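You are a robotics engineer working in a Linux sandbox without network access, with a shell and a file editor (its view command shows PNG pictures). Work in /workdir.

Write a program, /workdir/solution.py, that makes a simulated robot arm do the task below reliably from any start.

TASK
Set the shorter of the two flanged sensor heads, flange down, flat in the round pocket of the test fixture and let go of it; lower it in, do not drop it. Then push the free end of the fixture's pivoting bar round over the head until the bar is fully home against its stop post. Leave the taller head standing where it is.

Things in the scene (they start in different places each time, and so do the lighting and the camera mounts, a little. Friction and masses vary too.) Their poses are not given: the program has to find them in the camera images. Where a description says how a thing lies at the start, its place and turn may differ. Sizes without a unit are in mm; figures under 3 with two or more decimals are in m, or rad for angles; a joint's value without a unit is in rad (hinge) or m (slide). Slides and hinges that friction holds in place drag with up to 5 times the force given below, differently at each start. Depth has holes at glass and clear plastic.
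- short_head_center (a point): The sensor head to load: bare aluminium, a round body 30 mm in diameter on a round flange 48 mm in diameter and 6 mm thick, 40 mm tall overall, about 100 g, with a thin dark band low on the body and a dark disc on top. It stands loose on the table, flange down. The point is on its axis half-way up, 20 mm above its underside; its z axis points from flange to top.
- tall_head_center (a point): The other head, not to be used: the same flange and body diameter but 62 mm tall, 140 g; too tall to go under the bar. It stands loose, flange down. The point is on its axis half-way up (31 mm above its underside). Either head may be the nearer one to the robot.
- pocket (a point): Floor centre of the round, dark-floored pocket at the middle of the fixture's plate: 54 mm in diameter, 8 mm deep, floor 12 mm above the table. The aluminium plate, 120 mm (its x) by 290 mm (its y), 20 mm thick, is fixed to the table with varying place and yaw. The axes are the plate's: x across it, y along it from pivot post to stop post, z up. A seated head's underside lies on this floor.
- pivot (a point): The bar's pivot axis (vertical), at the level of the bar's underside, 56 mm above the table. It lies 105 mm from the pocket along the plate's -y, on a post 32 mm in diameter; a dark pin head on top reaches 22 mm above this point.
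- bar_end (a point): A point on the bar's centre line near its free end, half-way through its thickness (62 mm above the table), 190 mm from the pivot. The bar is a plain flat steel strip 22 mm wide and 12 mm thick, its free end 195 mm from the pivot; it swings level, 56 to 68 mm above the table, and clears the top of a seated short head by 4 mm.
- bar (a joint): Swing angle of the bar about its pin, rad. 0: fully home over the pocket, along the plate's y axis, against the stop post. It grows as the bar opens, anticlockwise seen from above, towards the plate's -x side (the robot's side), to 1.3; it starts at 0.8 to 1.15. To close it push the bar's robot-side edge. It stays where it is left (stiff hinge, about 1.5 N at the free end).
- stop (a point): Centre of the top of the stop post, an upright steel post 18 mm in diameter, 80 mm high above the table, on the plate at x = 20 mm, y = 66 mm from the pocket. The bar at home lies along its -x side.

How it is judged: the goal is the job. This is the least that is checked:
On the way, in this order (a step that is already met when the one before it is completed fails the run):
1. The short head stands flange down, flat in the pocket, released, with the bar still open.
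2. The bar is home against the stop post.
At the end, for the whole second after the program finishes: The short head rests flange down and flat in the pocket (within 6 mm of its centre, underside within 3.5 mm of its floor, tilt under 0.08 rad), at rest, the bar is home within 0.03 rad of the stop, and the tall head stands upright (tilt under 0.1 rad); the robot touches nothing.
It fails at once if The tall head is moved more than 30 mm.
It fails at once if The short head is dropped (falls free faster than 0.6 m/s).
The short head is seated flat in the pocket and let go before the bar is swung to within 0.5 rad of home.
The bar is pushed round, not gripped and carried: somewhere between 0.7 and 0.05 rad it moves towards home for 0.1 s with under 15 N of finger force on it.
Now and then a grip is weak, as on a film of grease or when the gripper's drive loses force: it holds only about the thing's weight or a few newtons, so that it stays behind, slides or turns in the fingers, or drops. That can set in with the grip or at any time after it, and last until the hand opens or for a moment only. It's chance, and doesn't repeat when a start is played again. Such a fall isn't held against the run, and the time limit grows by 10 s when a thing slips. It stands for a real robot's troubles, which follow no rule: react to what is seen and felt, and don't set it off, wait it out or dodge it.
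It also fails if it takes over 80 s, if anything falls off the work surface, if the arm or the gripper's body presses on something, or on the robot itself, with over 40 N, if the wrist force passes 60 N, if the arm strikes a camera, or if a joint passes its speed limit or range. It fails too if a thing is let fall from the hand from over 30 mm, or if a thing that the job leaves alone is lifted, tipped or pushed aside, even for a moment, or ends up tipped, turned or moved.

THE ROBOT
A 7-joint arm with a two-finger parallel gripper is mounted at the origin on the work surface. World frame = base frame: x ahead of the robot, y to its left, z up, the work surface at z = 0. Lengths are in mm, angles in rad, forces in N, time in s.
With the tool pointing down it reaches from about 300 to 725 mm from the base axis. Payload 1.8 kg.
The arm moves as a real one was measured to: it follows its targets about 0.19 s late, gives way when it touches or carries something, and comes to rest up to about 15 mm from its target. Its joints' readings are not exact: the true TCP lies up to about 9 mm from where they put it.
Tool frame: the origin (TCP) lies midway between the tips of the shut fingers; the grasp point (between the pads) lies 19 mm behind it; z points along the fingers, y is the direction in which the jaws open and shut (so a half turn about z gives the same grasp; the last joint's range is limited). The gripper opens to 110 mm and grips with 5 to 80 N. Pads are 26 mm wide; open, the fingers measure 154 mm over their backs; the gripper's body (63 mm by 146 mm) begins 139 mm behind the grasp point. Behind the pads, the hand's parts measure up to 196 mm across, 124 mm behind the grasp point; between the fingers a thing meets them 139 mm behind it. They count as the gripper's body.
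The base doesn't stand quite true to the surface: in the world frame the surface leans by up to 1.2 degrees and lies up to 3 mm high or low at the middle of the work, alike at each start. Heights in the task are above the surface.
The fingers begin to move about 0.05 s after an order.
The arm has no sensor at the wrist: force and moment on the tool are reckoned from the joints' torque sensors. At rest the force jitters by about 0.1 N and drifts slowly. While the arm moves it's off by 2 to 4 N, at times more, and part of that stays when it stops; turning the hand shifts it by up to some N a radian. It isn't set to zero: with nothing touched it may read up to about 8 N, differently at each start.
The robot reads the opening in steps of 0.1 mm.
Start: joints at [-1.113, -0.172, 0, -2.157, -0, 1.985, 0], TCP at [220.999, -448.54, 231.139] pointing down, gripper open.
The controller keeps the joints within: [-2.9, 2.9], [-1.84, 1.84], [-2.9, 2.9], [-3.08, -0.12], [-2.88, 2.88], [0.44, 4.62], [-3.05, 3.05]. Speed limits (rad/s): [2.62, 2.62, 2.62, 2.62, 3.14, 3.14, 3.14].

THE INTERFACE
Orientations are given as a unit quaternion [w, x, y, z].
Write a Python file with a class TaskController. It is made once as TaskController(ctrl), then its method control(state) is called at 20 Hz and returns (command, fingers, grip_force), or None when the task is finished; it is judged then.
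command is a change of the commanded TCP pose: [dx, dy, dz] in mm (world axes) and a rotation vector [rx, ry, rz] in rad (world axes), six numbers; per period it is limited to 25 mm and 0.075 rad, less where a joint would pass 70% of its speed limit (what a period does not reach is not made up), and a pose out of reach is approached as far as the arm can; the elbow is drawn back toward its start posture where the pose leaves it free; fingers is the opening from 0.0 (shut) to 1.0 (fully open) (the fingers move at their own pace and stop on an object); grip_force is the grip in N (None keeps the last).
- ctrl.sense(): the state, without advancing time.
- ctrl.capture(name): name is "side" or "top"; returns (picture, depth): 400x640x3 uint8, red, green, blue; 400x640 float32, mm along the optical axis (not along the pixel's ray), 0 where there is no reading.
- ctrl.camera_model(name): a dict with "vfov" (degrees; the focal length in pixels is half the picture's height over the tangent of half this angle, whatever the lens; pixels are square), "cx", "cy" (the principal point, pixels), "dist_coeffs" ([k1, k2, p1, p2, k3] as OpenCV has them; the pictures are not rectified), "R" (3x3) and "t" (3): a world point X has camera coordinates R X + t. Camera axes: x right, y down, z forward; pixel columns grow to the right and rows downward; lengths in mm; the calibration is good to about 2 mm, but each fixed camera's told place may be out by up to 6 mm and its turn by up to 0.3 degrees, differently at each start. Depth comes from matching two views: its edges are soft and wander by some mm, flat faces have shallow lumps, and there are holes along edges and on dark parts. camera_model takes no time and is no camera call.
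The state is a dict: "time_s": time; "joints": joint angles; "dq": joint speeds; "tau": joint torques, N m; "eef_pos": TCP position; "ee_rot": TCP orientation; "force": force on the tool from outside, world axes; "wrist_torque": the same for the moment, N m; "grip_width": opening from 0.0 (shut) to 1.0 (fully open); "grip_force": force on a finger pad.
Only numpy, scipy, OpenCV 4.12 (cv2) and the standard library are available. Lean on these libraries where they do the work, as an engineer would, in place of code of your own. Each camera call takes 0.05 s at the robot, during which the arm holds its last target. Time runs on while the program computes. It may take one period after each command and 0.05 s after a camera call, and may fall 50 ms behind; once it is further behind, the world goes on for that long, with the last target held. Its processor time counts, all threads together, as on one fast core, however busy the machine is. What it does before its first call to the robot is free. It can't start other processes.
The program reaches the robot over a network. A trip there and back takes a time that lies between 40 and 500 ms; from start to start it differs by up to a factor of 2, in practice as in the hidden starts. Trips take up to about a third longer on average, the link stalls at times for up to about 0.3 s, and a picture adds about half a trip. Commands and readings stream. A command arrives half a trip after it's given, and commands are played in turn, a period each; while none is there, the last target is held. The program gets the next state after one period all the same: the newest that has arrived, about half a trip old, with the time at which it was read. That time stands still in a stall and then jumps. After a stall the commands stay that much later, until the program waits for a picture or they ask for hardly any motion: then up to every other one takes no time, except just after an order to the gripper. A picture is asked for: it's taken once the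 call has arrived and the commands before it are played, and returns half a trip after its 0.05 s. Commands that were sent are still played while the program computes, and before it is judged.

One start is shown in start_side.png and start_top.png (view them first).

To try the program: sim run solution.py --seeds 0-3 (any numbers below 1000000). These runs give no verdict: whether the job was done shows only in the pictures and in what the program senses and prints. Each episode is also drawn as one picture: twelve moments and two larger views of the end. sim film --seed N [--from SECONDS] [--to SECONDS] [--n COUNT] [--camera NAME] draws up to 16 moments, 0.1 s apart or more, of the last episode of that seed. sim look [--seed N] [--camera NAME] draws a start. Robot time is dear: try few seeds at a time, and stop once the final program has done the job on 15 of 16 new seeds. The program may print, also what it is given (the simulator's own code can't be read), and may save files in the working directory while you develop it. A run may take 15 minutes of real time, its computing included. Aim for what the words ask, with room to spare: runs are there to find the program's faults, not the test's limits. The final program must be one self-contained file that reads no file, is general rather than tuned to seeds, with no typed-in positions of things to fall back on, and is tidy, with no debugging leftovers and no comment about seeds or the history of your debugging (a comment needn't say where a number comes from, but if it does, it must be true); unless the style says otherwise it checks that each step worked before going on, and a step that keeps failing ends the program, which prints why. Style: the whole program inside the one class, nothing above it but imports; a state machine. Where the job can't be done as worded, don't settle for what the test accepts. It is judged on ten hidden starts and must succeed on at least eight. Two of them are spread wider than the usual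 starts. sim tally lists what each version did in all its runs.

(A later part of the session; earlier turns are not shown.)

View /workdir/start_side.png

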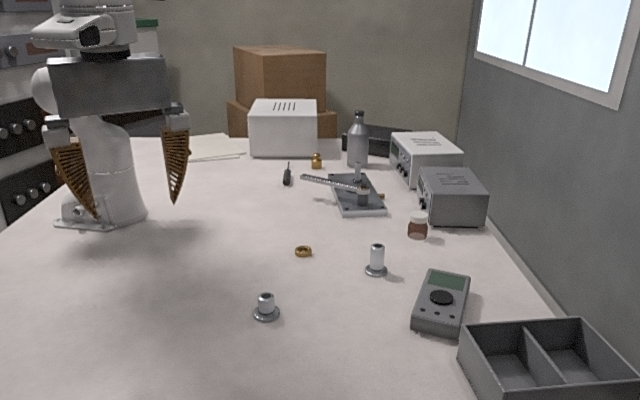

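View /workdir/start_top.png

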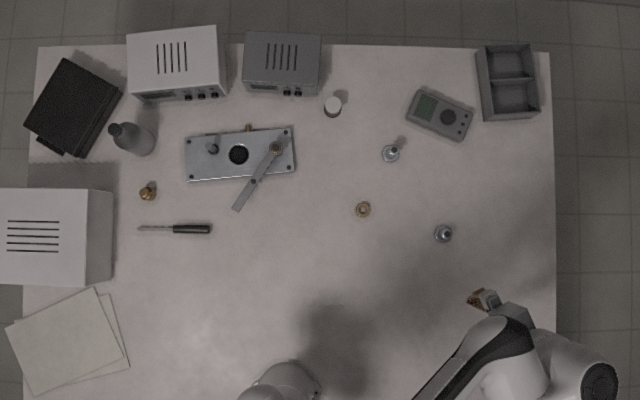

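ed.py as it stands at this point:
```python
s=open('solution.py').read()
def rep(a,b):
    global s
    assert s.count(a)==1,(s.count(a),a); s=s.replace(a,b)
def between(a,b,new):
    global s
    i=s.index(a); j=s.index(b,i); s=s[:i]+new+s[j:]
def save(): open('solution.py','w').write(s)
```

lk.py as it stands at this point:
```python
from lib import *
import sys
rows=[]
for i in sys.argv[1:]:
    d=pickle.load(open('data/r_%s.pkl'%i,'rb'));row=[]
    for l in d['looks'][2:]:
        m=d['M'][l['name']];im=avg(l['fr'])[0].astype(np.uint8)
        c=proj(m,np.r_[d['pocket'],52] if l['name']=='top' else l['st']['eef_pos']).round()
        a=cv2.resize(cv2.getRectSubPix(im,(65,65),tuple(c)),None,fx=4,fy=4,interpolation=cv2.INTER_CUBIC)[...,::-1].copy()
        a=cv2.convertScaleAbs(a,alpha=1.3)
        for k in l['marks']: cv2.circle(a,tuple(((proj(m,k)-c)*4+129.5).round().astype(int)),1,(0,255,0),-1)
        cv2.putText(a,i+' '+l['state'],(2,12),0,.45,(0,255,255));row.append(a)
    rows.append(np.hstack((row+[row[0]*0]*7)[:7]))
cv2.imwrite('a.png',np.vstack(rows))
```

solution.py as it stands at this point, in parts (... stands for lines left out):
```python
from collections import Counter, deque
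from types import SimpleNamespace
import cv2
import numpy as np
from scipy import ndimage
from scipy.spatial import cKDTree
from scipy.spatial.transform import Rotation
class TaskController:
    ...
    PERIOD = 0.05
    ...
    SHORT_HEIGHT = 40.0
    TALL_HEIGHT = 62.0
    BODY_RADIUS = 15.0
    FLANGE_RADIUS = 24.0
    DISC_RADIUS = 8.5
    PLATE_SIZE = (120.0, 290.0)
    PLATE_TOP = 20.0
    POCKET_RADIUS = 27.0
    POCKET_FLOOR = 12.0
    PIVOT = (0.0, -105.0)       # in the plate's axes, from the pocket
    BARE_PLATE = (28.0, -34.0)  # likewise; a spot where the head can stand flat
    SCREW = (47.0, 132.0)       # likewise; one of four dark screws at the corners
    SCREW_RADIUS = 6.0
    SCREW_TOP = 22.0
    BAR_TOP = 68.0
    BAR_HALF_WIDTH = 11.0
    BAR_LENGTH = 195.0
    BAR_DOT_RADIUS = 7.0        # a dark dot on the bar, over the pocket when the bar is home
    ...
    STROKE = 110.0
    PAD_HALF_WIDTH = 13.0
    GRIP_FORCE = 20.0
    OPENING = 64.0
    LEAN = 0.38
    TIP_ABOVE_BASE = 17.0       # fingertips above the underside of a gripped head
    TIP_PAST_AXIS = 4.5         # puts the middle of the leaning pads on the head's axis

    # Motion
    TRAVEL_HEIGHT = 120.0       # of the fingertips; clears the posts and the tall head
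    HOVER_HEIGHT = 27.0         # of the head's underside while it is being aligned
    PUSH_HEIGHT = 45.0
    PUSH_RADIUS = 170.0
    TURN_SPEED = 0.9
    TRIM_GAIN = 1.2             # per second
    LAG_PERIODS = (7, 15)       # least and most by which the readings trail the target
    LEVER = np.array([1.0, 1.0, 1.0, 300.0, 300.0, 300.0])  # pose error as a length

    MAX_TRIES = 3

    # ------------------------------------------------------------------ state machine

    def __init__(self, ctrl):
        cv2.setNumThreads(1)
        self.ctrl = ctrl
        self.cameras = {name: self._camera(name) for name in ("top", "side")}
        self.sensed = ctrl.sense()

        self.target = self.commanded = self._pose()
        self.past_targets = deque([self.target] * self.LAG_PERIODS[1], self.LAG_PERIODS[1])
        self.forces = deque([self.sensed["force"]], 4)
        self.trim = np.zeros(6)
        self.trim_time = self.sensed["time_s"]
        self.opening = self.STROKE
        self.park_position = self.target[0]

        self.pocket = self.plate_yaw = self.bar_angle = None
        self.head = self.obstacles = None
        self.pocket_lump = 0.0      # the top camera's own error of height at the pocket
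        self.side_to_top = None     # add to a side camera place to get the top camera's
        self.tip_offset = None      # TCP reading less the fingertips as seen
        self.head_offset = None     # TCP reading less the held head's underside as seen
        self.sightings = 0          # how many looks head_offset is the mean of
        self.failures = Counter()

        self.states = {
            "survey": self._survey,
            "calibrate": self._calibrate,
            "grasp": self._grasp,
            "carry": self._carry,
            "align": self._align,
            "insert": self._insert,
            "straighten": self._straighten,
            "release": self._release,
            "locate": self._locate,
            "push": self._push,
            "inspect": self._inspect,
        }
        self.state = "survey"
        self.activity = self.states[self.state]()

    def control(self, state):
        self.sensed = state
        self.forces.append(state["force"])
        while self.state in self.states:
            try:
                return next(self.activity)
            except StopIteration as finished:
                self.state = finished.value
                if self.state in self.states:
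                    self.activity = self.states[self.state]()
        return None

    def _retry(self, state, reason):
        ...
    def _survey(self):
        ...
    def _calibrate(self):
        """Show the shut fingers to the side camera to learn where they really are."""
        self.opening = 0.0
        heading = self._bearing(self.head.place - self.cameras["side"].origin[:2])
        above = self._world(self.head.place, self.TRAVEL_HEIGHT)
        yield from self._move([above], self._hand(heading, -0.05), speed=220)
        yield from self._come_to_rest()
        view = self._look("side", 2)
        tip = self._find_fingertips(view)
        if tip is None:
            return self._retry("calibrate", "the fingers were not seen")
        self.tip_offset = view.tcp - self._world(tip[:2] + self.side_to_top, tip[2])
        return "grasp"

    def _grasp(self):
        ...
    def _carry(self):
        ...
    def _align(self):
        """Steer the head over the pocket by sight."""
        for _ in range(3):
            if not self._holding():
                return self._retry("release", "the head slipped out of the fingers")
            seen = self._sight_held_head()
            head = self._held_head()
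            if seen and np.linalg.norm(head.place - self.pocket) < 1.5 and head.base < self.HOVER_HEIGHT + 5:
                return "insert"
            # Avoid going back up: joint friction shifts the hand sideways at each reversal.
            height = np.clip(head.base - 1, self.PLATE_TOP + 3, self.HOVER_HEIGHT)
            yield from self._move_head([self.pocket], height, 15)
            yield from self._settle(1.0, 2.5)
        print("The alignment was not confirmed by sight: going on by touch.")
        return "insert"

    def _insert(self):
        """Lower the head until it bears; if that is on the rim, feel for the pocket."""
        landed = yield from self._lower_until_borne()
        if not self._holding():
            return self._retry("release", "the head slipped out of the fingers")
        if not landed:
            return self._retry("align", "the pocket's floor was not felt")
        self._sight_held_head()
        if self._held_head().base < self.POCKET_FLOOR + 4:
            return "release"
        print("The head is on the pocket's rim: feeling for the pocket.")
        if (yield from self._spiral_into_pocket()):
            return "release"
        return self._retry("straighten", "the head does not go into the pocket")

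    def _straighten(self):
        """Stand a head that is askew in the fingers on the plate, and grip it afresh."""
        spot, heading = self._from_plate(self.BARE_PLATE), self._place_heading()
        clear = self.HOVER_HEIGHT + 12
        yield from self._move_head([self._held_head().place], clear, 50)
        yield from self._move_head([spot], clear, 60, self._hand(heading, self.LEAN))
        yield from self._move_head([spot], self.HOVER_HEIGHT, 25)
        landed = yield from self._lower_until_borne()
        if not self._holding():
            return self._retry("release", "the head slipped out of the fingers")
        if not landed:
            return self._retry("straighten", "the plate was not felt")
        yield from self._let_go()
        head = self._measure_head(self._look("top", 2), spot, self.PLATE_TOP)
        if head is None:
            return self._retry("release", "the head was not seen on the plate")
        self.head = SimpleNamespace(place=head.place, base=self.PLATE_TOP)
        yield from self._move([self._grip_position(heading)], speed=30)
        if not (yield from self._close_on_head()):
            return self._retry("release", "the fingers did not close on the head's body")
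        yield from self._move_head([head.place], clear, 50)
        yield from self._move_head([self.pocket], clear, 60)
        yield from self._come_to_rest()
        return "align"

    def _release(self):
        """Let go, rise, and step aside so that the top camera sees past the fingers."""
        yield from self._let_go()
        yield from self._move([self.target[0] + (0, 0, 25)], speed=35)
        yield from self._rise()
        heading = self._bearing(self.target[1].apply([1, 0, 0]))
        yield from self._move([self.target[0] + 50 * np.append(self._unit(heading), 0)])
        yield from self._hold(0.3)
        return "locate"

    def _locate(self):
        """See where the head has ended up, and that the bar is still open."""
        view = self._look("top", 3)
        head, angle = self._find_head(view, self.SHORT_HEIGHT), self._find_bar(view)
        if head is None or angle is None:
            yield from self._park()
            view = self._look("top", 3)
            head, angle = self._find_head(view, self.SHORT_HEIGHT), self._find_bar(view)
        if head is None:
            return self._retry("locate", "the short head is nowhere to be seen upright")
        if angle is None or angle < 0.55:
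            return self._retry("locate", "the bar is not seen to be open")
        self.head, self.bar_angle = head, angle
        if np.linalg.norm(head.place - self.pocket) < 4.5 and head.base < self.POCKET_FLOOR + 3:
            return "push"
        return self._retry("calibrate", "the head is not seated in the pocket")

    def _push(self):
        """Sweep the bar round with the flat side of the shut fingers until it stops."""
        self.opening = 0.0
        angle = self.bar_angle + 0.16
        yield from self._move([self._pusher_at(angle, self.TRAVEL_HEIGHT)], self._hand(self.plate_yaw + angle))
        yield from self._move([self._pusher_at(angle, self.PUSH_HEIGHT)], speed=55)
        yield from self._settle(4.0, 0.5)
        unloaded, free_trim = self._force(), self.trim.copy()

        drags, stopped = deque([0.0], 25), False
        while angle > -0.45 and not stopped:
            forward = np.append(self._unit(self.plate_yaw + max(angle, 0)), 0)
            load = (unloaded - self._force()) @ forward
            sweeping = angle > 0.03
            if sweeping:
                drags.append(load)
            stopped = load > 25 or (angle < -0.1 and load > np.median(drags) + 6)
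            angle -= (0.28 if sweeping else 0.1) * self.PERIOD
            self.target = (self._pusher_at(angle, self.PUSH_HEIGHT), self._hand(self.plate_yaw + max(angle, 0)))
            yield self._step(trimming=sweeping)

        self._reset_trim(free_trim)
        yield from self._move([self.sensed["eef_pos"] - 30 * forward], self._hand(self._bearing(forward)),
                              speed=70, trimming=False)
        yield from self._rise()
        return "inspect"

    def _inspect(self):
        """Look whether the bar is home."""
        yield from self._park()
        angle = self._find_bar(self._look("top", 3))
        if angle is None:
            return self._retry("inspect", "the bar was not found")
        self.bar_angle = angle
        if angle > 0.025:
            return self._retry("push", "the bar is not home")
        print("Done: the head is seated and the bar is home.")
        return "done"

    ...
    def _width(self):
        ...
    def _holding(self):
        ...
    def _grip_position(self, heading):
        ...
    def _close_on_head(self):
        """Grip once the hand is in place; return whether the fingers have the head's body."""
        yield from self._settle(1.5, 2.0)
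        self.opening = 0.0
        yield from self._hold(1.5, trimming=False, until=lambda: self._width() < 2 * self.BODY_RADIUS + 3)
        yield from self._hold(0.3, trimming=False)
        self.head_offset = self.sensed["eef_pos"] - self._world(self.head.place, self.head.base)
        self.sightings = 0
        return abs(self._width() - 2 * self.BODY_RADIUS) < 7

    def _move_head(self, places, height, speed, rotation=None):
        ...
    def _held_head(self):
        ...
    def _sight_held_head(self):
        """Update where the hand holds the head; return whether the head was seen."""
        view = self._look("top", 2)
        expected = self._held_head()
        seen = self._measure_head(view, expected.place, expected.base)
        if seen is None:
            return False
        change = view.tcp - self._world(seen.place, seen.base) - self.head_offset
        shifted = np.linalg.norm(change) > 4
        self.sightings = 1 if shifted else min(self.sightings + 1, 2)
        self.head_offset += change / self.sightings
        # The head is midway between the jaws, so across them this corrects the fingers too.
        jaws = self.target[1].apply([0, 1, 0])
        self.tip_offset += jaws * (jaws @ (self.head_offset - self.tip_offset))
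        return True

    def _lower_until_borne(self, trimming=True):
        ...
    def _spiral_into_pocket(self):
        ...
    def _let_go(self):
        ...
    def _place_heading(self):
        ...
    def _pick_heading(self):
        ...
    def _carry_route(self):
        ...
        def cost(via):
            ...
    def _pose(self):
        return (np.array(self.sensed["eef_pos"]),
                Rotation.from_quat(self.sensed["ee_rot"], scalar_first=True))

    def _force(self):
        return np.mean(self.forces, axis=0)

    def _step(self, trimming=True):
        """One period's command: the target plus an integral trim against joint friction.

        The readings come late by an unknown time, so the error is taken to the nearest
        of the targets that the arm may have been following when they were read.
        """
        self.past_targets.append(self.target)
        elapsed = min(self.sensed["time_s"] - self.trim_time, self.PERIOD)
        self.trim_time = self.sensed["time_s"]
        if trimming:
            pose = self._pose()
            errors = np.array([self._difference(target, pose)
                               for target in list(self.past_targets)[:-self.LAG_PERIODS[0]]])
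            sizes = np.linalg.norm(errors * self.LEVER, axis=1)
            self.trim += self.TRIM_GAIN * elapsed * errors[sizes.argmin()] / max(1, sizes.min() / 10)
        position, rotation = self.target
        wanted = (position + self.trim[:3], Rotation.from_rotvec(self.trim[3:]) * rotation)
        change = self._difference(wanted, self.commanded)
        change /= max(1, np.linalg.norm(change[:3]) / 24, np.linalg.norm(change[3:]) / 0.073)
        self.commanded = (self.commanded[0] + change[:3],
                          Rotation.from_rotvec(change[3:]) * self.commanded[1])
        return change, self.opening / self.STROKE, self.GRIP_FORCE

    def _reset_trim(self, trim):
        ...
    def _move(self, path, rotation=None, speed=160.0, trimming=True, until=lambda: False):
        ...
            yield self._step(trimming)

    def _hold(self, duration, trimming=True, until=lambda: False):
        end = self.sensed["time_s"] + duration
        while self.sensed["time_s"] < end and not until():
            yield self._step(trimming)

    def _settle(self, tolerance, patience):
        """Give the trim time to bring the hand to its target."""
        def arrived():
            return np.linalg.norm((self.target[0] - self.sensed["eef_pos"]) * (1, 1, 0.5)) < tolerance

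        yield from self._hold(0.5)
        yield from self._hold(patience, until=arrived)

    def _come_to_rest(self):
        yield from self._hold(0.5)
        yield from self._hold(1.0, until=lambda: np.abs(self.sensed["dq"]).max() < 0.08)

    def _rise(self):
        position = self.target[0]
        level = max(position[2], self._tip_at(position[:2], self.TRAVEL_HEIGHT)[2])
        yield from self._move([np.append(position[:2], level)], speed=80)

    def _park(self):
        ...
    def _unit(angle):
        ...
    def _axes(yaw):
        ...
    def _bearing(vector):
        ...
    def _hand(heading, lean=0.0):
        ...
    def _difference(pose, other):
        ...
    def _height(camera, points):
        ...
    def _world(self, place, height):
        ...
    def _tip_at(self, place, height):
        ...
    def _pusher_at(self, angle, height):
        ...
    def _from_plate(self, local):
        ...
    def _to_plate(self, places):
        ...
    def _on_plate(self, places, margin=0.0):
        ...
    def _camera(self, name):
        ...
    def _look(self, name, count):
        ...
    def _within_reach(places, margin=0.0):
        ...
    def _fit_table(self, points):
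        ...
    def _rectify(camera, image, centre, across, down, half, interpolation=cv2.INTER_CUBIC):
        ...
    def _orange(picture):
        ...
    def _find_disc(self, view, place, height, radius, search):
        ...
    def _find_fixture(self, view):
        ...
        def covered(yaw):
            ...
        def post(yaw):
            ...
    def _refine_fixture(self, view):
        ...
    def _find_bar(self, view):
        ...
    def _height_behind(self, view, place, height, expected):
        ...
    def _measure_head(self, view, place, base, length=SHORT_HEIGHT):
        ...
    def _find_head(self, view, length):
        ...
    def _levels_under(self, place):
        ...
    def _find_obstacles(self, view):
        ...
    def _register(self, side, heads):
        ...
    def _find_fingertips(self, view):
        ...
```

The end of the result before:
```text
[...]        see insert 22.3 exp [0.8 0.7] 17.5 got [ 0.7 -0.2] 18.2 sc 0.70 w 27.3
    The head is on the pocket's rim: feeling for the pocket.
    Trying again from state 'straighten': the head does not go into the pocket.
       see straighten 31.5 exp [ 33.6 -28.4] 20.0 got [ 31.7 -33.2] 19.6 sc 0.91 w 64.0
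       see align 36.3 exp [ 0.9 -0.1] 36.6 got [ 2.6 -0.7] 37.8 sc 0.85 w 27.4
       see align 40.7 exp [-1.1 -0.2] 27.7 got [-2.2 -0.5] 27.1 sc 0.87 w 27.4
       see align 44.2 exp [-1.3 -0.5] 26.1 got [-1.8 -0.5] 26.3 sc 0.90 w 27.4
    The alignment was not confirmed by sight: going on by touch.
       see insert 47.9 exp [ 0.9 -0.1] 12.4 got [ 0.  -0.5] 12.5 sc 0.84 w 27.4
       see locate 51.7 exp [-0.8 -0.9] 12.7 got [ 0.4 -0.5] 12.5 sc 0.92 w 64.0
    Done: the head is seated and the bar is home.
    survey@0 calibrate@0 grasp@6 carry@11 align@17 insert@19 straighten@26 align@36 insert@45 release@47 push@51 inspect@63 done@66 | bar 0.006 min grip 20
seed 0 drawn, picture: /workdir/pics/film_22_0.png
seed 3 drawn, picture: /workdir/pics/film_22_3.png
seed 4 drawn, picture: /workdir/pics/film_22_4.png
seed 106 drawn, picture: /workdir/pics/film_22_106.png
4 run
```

```bash
cd /workdir; python3 - <<'E'
import pickle,numpy as np
d=pickle.load(open('data/r_9402.pkl','rb'));F=np.array([l['st']['force'] for l in d['log']]);n=np.linalg.norm(F-F[150],axis=1)
for s in dict.fromkeys(l['state'] for l in d['log']): print(s,round(max(x for x,l in zip(n,d['log']) if l['state']==s),1),round(max(np.linalg.norm(l['trim'][:3]) for l in d['log'] if l['state']==s),1),end='; ')
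from ed import *
rep("""            if seen and np.linalg.norm(head.place - self.pocket) < 1.5 and head.base < self.HOVER_HEIGHT + 5:
                return "insert"
""","""            aligned = np.linalg.norm(head.place - self.pocket) < 1.5 and head.base < self.HOVER_HEIGHT + 5
            slid_onto_plate = head.base < self.PLATE_TOP + 1
            if seen and (aligned or slid_onto_plate):
                return "insert"
""")
between("    def _locate(self):","    def _push(self):",'''    def _locate(self):
        """See where the head has ended up and, if it is seated, where the bar stands."""
        view = self._look("top", 3)
        head = self._find_head(view, self.SHORT_HEIGHT)
        if head is None:
            yield from self._park()
            return self._retry("locate", "the short head is nowhere to be seen upright")
        self.head = head
        if np.linalg.norm(head.place - self.pocket) > 4.5 or head.base > self.POCKET_FLOOR + 2.5:
            return self._retry("calibrate", "the head is not seated in the pocket")
        angle = self._find_bar(view)
        if angle is None or angle < 0.55:
            yield from self._park()
            return self._retry("locate", "the bar is not seen to be open")
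        self.bar_angle = angle
        return "push"

''')
between("    def _settle(","    def _come_to_rest(",'''    def _settle(self, tolerance, patience):
        """Give the trim time to bring the hand to its target, and hurry it while the arm sticks."""
        yield from self._hold(0.5)
        end = self.sensed["time_s"] + patience
        errors = deque([np.inf], 5)
        while self.sensed["time_s"] < end:
            errors.append(np.linalg.norm((self.target[0] - self.sensed["eef_pos"]) * (1, 1, 0.5)))
            if errors[-1] < tolerance:
                return
            stuck = abs(errors[0] - errors[-1]) < 0.15
            yield self._step(hurry=np.clip(3.5 / errors[-1], 1, 2.2) if stuck else 1)

''')
rep("def _step(self, trimming=True):","def _step(self, trimming=True, hurry=1.0):")
rep("""            self.trim += self.TRIM_GAIN * elapsed * errors[sizes.argmin()] / max(1, sizes.min() / 10)
""","""            error = errors[sizes.argmin()] / max(1, sizes.min() / 10)
            self.trim += hurry * self.TRIM_GAIN * elapsed * error
            self.trim /= max(1, np.linalg.norm(self.trim * self.LEVER) / self.MAX_TRIM)
""")
rep("    LAG_PERIODS =","    MAX_TRIM = 40.0\n    LAG_PERIODS =")
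save()
s=open('inj.py').read()
s=s.replace("    def control(","""    def _insert(s):
        m=s.PLAN.get(s.id)
        if isinstance(m,tuple) and not s.failures:
            print('   INJECT rim',m)
            yield from s._move_head([s.pocket+m],26,15); yield from s._settle(1,2); yield from s._lower_until_borne(); return 'release'
        return (yield from super()._insert())
    def control(""")
open('inj.py','w').write(s)
E
{ cat solution.py wrap.py; sed "s/__PLAN__/{'8823':(0,6),'6145':(-6,-5),'6838':'lift'}/" inj.py; } > devi.py; sim run devi.py --seeds 3,103,112; python3 lk.py 8823 6145
```

View /workdir/a.png

```text
survey 12.0 0.0; calibrate 12.7 9.7; grasp 5.0 8.6; carry 5.7 11.1; align 21.8 43.5; insert 18.7 38.4; straighten 19.3 45.8; release 8.4 45.8; push 11.9 28.0; inspect 11.2 16.8; done 7.5 11.4; seed 3: ran (45.82 s, 0.39 s of it while the program computed)
  peaks (forces smoothed over 0.04 s; joint_speed as a share of its limit): {'wrist_N': 15.17, 'joint_speed': 0.5}
  printed:
    id 8823
       pocket [567.  118.4] yaw 0.24 bar 0.83 head [ 550.3 -371.2] 0 lump 0.3 s2t [-3.  -7.9] tip [ 1.5 -4.8 -0.1] heading 0.98 room 25
       see align 17.6 exp [ 3.7 -1. ] 46.1 got [-4.8 -3.5] 46.8 sc 0.91 w 27.4
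       see align 21.4 exp [0.2 0.3] 26.5 got [ 0.6 -0. ] 26.1 sc 0.93 w 27.4
       INJECT rim (0, 6)
       see locate 30.0 exp [-3.1 -2.1] 13.0 got [-1.5 -3.3] 13.3 sc 0.91 w 64.0
    Done: the head is seated and the bar is home.
    survey@0 calibrate@0 grasp@5 carry@11 align@17 insert@21 release@26 push@29 inspect@41 done@44 | bar 0.001 min grip 20
seed 103: ran (48.57 s, 0.42 s of it while the program computed)
  peaks (forces smoothed over 0.04 s; joint_speed as a share of its limit): {'wrist_N': 15.3, 'joint_speed': 0.51}
  printed:
    id 6145
       pocket [564.  -16.4] yaw 0.38 bar 1.10 head [ 552.8 -245.6] 0 lump 1.8 s2t [7.2 5.4] tip [  3.6 -17.5   0.4] heading 1.15 room 25
       see align 18.1 exp [1.2 0.6] 43.2 got [-0.6  0.6] 44.4 sc 0.92 w 27.4
       see align 23.1 exp [ 0.7 -1.3] 26.2 got [ 0.9 -1.2] 24.3 sc 0.94 w 27.4
       INJECT rim (-6, -5)
       see locate 31.8 exp [  94.2 -375.6] -2.5 got [  93.8 -382.4] -2.2 sc 0.65 w 64.0
       see locate 31.8 exp [2.  1.1] 12.1 got [2.2 0.8] 10.8 sc 0.93 w 64.0
    Done: the head is seated and the bar is home.
    survey@0 calibrate@0 grasp@5 carry@12 align@17 insert@22 release@28 push@31 inspect@44 done@46 | bar 0.003 min grip 21
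seed 112: ran (58.48 s, 0.27 s of it while the program computed)
  peaks (forces smoothed over 0.04 s; joint_speed as a share of its limit): {'wrist_N': 13.58, 'joint_speed': 0.53}
  printed:
    id 6838
       pocket [558.1 182.7] yaw -0.04 bar 0.83 head [ 540.4 -299.3] 0 lump 0.7 s2t [0.1 9.2] tip [  1.  -14.2   0.9] heading 1.07 room 25
       INJECT lift 11.8
    Trying again from state 'release': the head slipped out of the fingers.
       see locate 15.7 exp [ -15.7 -486. ] 0.1 got [ -14.5 -483.1] 0.4 sc 0.93 w 64.0
    Trying again from state 'calibrate': the head is not seated in the pocket.
       pocket [558.1 182.7] yaw -0.04 bar 0.83 head [ 543.6 -300.4] 0 lump 0.7 s2t [0.1 9.2] tip [  1.1 -13.6  -0.1] heading 1.07 room 25
       see align 32.6 exp [ 1.2 -3.4] 42.8 got [-6.6 -4.7] 45.0 sc 0.91 w 27.4
       see align 35.0 exp [0.1 0.2] 27.4 got [ 1.4 -0.2] 27.3 sc 0.90 w 27.4
       see insert 38.6 exp [2.4 0.4] 12.5 got [ 2.8 -0. ] 12.4 sc 0.91 w 27.4
       see locate 42.8 exp [ 4.  -1.9] 12.5 got [ 2.1 -1. ] 11.9 sc 0.91 w 64.0
    Done: the head is seated and the bar is home.
    survey@0 calibrate@0 grasp@5 carry@12 release@13 calibrate@15 grasp@17 carry@25 align@32 insert@34 release@38 push@42 inspect@53 done@56 | bar 0.006 min grip 0
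seed 3 drawn, picture: /workdir/pics/film_25_3.png
seed 103 drawn, picture: /workdir/pics/film_25_103.png
seed 112 drawn, picture: /workdir/pics/film_25_112.png
3 run
```

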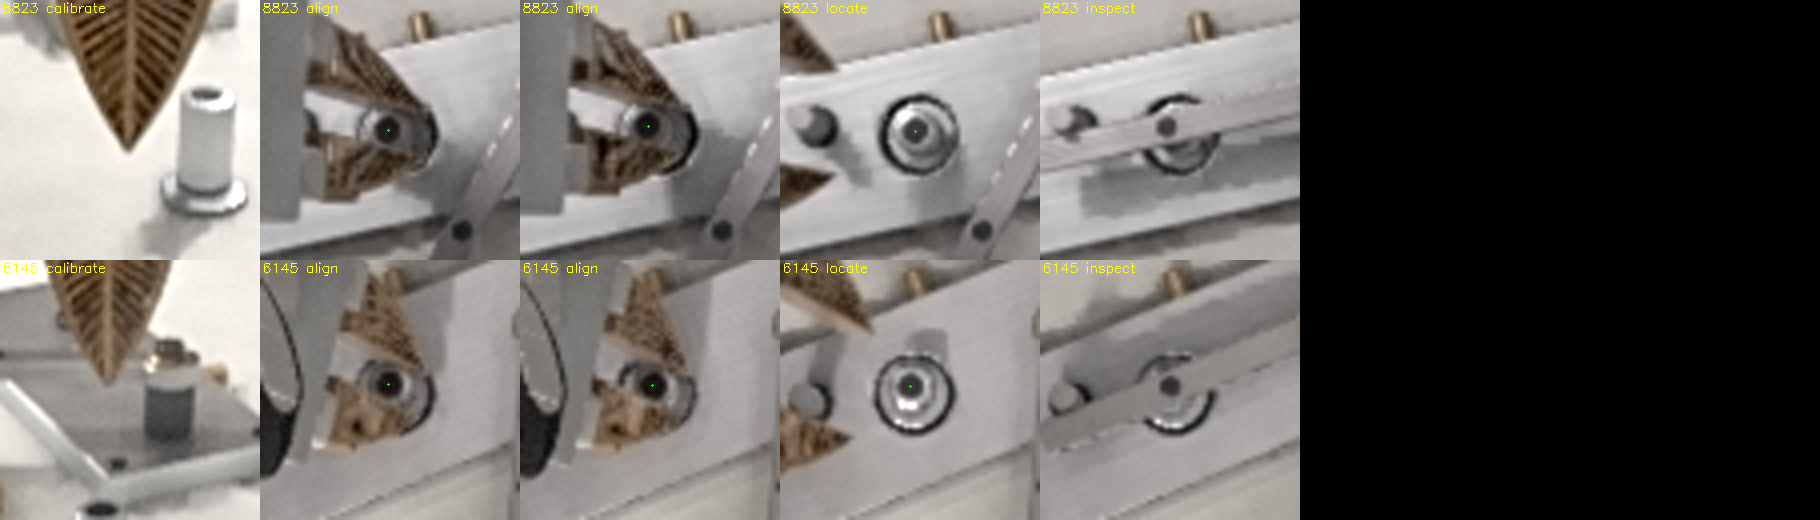

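```bash
cd /workdir; { cat solution.py wrap.py; sed "s/__PLAN__/{'8823':(0,15),'6145':(-12,-7)}/" inj.py; } > devi.py; sim run devi.py --seeds 3,103; python3 lk.py 8823 6145
```

View /workdir/a.png

```text
seed 3: ran (46.6 s, 0.26 s of it while the program computed)
  peaks (forces smoothed over 0.04 s; joint_speed as a share of its limit): {'wrist_N': 16.26, 'joint_speed': 0.5}
  printed:
    id 8823
       pocket [567.  118.4] yaw 0.24 bar 0.83 head [ 550.3 -371.2] 0 lump 0.3 s2t [-3.  -7.9] tip [ 1.6 -3.8 -1. ] heading 0.98 room 25
       see align 18.7 exp [ 4.1 -2.8] 42.1 got [-3.8 -4.8] 41.7 sc 0.93 w 27.4
       see align 21.9 exp [0.2 0.4] 26.8 got [-0.2 -0.9] 29.6 sc 0.93 w 27.4
       INJECT rim (0, 15)
       see locate 30.6 exp [-3.3 -5.1] 13.8 got [-1.7 -3.9] 14.3 sc 0.90 w 64.0
    Done: the head is seated and the bar is home.
    survey@0 calibrate@0 grasp@5 carry@11 align@18 insert@21 release@27 push@30 inspect@42 done@44 | bar 0.002 min grip 20
seed 103: stopped at 80.00 s: out of time (80.0 s, 0.29 s of it while the program computed)
  peaks (forces smoothed over 0.04 s; joint_speed as a share of its limit): {'wrist_N': 13.67, 'joint_speed': 0.51}
  printed:
    id 6145
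       pocket [564.  -16.3] yaw 0.38 bar 1.10 head [ 552.7 -245.5] 0 lump 1.0 s2t [8.  5.1] tip [  2.7 -17.7   0.3] heading 1.15 room 25
       see align 18.5 exp [2.1 0.6] 43.0 got [-0.9  0.6] 44.3 sc 0.93 w 27.4
       see align 23.2 exp [ 0.8 -1.2] 26.7 got [ 1.2 -1.6] 26.5 sc 0.94 w 27.4
       see align 25.3 exp [ 0.1 -0.1] 25.5 got [ 0.5 -0.9] 25.3 sc 0.94 w 27.4
       INJECT rim (-12, -7)
       see locate 35.0 exp [  93.6 -372.1] -2.8 got [  93.5 -382.1] -2.5 sc 0.65 w 64.0
    Trying again from state 'calibrate': the head is not seated in the pocket.
       pocket [564.  -16.3] yaw 0.38 bar 1.10 head [550.2 -24.9] 19 lump 1.0 s2t [8.  5.1] tip [  4.1 -18.   -1.6] heading 1.73 room 25
       see straighten 47.3 exp [ 38.6 -21.2] 20.0 got [ 54.9 -24. ] 18.3 sc 0.86 w 64.0
       see align 51.6 exp [-1.8  0.1] 39.7 got [2.  3.3] 41.3 sc 0.92 w 26.8
       see align 54.0 exp [-0.3  0.6] 27.7 got [-1.7  1.1] 26.0 sc 0.93 w 26.8
       see insert 56.6 exp [-2.9  1. ] 19.4 got [-3.6  1. ] 18.6 sc 0.93 w 26.8
    The head is on the pocket's rim: feeling for the pocket.
       see locate 64.8 exp [  93.8 -372.4] -2.6 got [  93.7 -381.9] -2.1 sc 0.66 w 64.0
       see locate 64.8 exp [ 1.8 -4.2] 12.5 got [ 2.3 -1.8] 12.0 sc 0.93 w 64.0
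seed 3 drawn, picture: /workdir/pics/film_27_3.png
seed 103 drawn, picture: /workdir/pics/film_27_103.png
2 run
```

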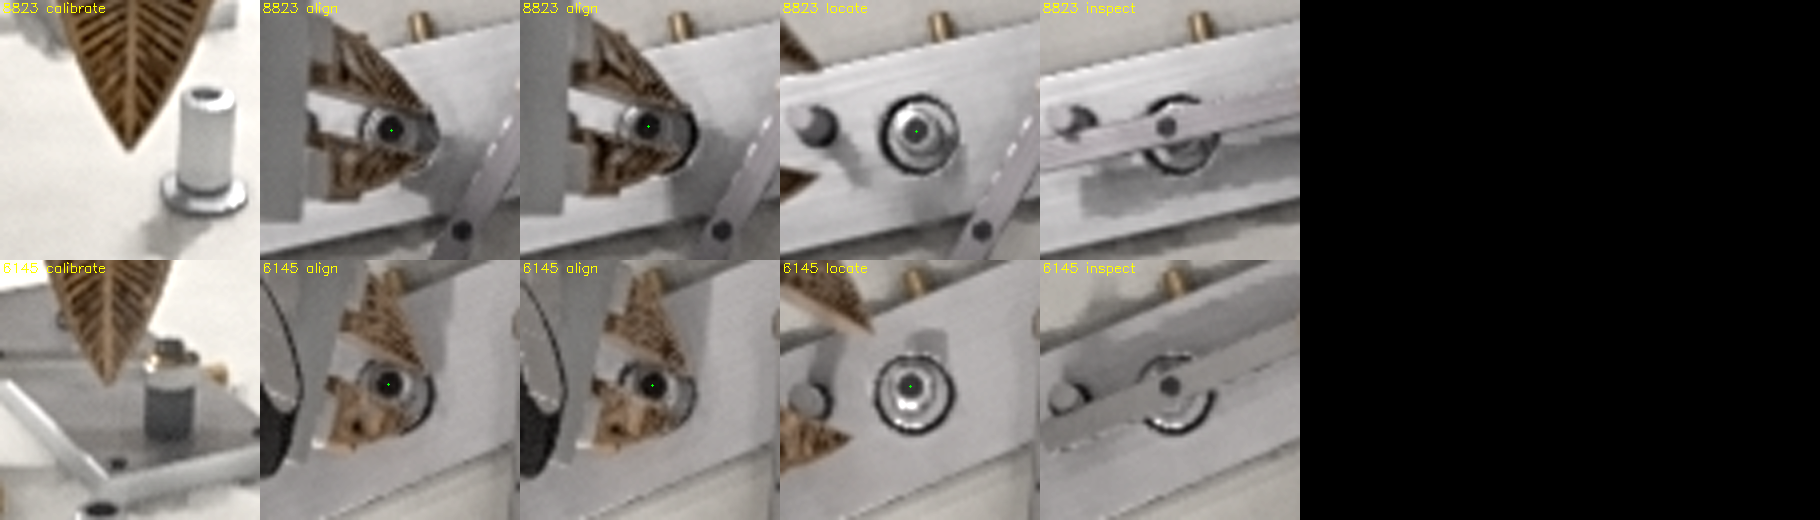

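```bash
cd /workdir; sim film --seed 103 --from 34 --to 49 --n 16 --camera top
```

View /workdir/pics/film_27_103.png

```text
picture: /workdir/pics/part_0_103.png
```

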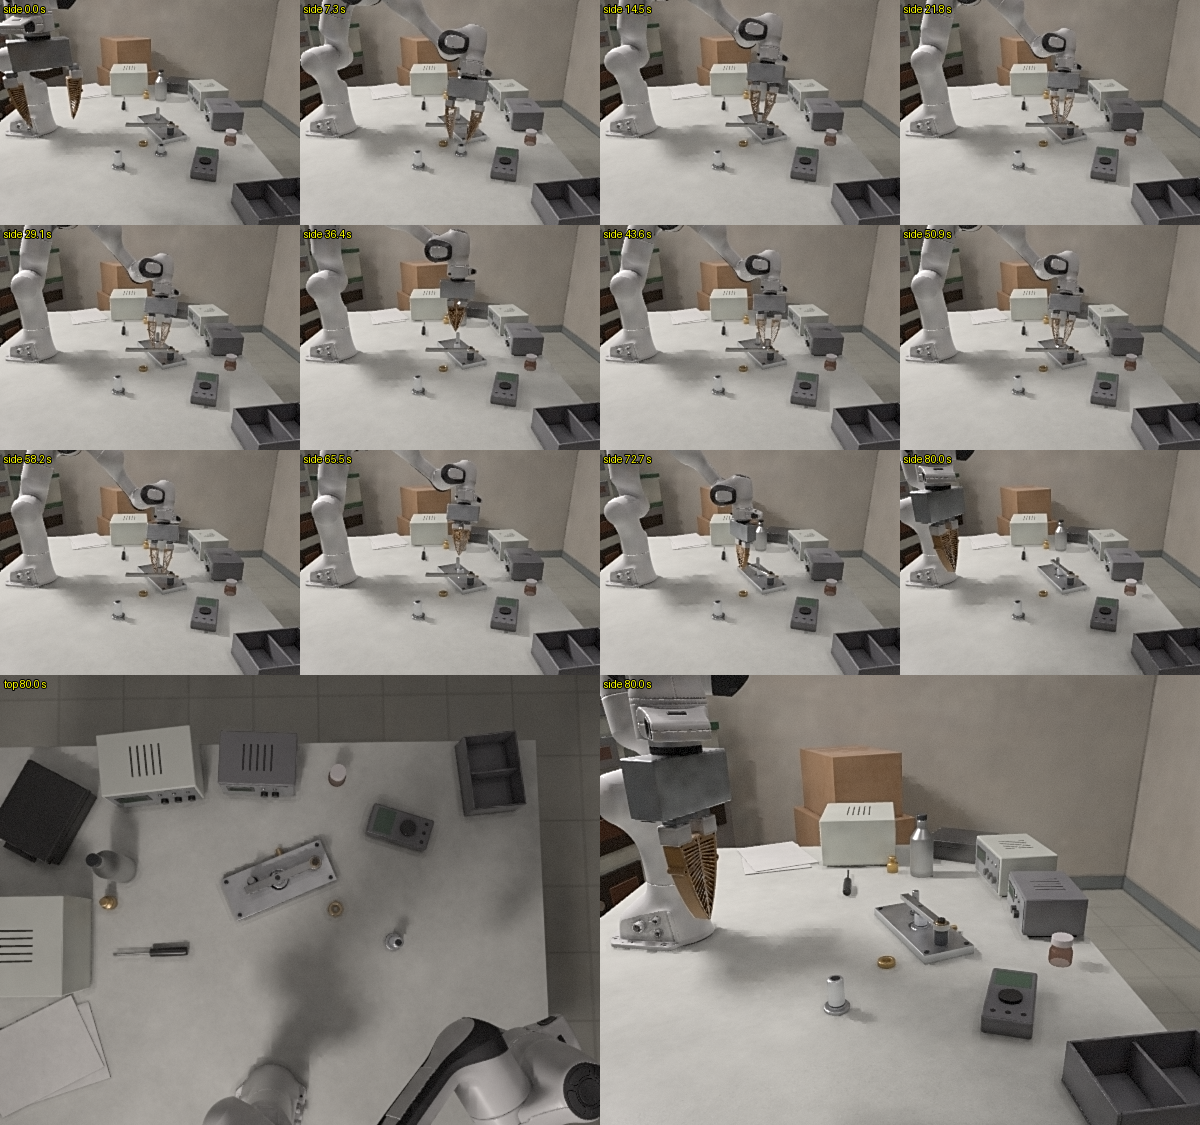

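```bash
cd /workdir; python3 - <<'E'
import pickle,numpy as np,glob
np.set_printoptions(suppress=True,precision=2,linewidth=200)
for f in sorted(glob.glob('data/r_*')):
    L=pickle.load(open(f,'rb'))['log'];q=np.array([l['st']['joints'] for l in L]);v=abs(np.array([l['st']['dq'] for l in L]))/[2.62,2.62,2.62,2.62,3.14,3.14,3.14]
    i,j=np.unravel_index(v.argmax(),v.shape)
    print(f[7:11],q.min(0),q.max(0),L[i]['state'],j+1,round(v.max(),2),'trim',round(max(np.linalg.norm(l['trim']*[1,1,1,300,300,300]) for l in L)))
from ed import *
rep("    MAX_TRIES = 3\n","    MAX_TRIES = 3\n    TIME_LIMIT = 80.0\n")
rep("        self.failures = Counter()\n","        self.floor_felt = False     # the head was let go while it bore on the pocket's floor\n        self.failures = Counter()\n")
rep("""        if self._held_head().base < self.POCKET_FLOOR + 4:
""","""        self.floor_felt = self._held_head().base < self.POCKET_FLOOR + 3.5
        if self.floor_felt:
""")
rep("""        self.sightings = 0
        return abs(""","""        self.sightings, self.floor_felt = 0, False
        return abs(""")
rep("""        if np.linalg.norm(head.place - self.pocket) > 4.5 or head.base > self.POCKET_FLOOR + 2.5:
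""","""        # A head that leans on the rim stands only 4 mm higher than a seated one.
        off_centre, off_floor = np.linalg.norm(head.place - self.pocket), head.base - self.POCKET_FLOOR
        if off_centre > 5 or off_floor > (3.2 if self.floor_felt else 2.5):
""")
rep("""        self.bar_angle = angle
        return "push"
""","""        self.bar_angle = angle
        print(f"The head is seated, {off_centre:.1f} mm off centre and {off_floor:.1f} mm off the floor by sight.")
        return "push"
""")
rep("load > np.median(drags) + 6)","load > max(np.median(drags) + 6, 11))")
rep("""        yield from self._rise()
        return "inspect"
""","""        yield from self._rise()
        if stopped and angle < 0 and self.sensed["time_s"] > self.TIME_LIMIT - 8:
            print("Done: the bar was felt against its stop; there is no time left to look at it.")
            return "done"
        return "inspect"
""")
rep('print("Done: the head is seated and the bar is home.")','print(f"Done: the bar is home, {angle:.3f} rad from its stop by sight.")')
rep("if angle > 0.025:","if angle > 0.022:")
rep("""self.HOVER_HEIGHT, 25)
""","""self.HOVER_HEIGHT, 25)
        yield from self._settle(5.0, 1.0)
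""")
rep("""        change = view.tcp""","""        if seen.base < expected.base - 6:
            print(f"The head has slid {expected.base - seen.base:.0f} mm down in the fingers.")
        change = view.tcp""")
rep("""        heading = self._bearing(self.head.place - self.cameras["side"].origin[:2])
""","""        heading = min(self._bearing(self.head.place - self.cameras["side"].origin[:2]),
                      self._bearing(self.head.place) + self.MAX_TWIST)
""")
rep("    TRIM_GAIN =","    MAX_TWIST = 2.5             # of the hand against the arm; spares the last joint's range\n    TRIM_GAIN =")
save()
E
```

```text
0962 [-1.11 -0.45 -0.55 -2.59 -0.39  1.98 -1.6 ] [ 0.46  0.68  0.28 -1.5   0.03  2.52  0.23] push 4 0.37 trim 18
2791 [-1.11 -0.53 -0.6  -2.54 -0.51  1.92 -2.25] [ 0.64  0.57  0.27 -1.59  0.05  2.48  0.32] grasp 7 0.61 trim 15
3680 [-1.11 -0.34 -0.49 -2.36 -0.38  1.8  -2.09] [ 0.37  0.75  0.2  -1.25  0.03  2.42  0.02] grasp 7 0.5 trim 18
4278 [-1.11 -0.4  -0.51 -2.42 -0.36  1.85 -1.57] [ 0.45  0.71  0.28 -1.42  0.03  2.46  0.02] push 4 0.39 trim 18
6145 [-1.11 -0.39 -0.43 -2.54 -0.45  1.99 -2.  ] [ 0.26  0.48  0.2  -1.88  0.04  2.51  0.  ] grasp 7 0.51 trim 16
6666 [-1.11 -0.36 -0.49 -2.43 -0.44  1.89 -2.02] [ 0.32  0.56  0.19 -1.51  0.04  2.46  0.13] grasp 7 0.54 trim 17
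6838 [-1.11 -0.58 -0.63 -2.6  -0.43  1.95 -2.03] [ 0.63  0.52  0.19 -1.56  0.05  2.51  0.46] calibrate 7 0.53 trim 15
8823 [-1.11 -0.52 -0.55 -2.61 -0.43  1.95 -2.04] [ 0.56  0.61  0.2  -1.64  0.02  2.51  0.07] grasp 7 0.5 trim 15
9402 [-1.11 -0.47 -0.59 -2.48 -0.46  1.85 -2.04] [ 0.55  0.62  0.18 -1.48  0.04  2.48  0.38] grasp 7 0.54 trim 52
9443 [-1.11 -0.39 -0.48 -2.43 -0.44  1.99 -1.73] [ 0.41  0.56  0.25 -1.69  0.05  2.47  0.  ] grasp 7 0.44 trim 17
```

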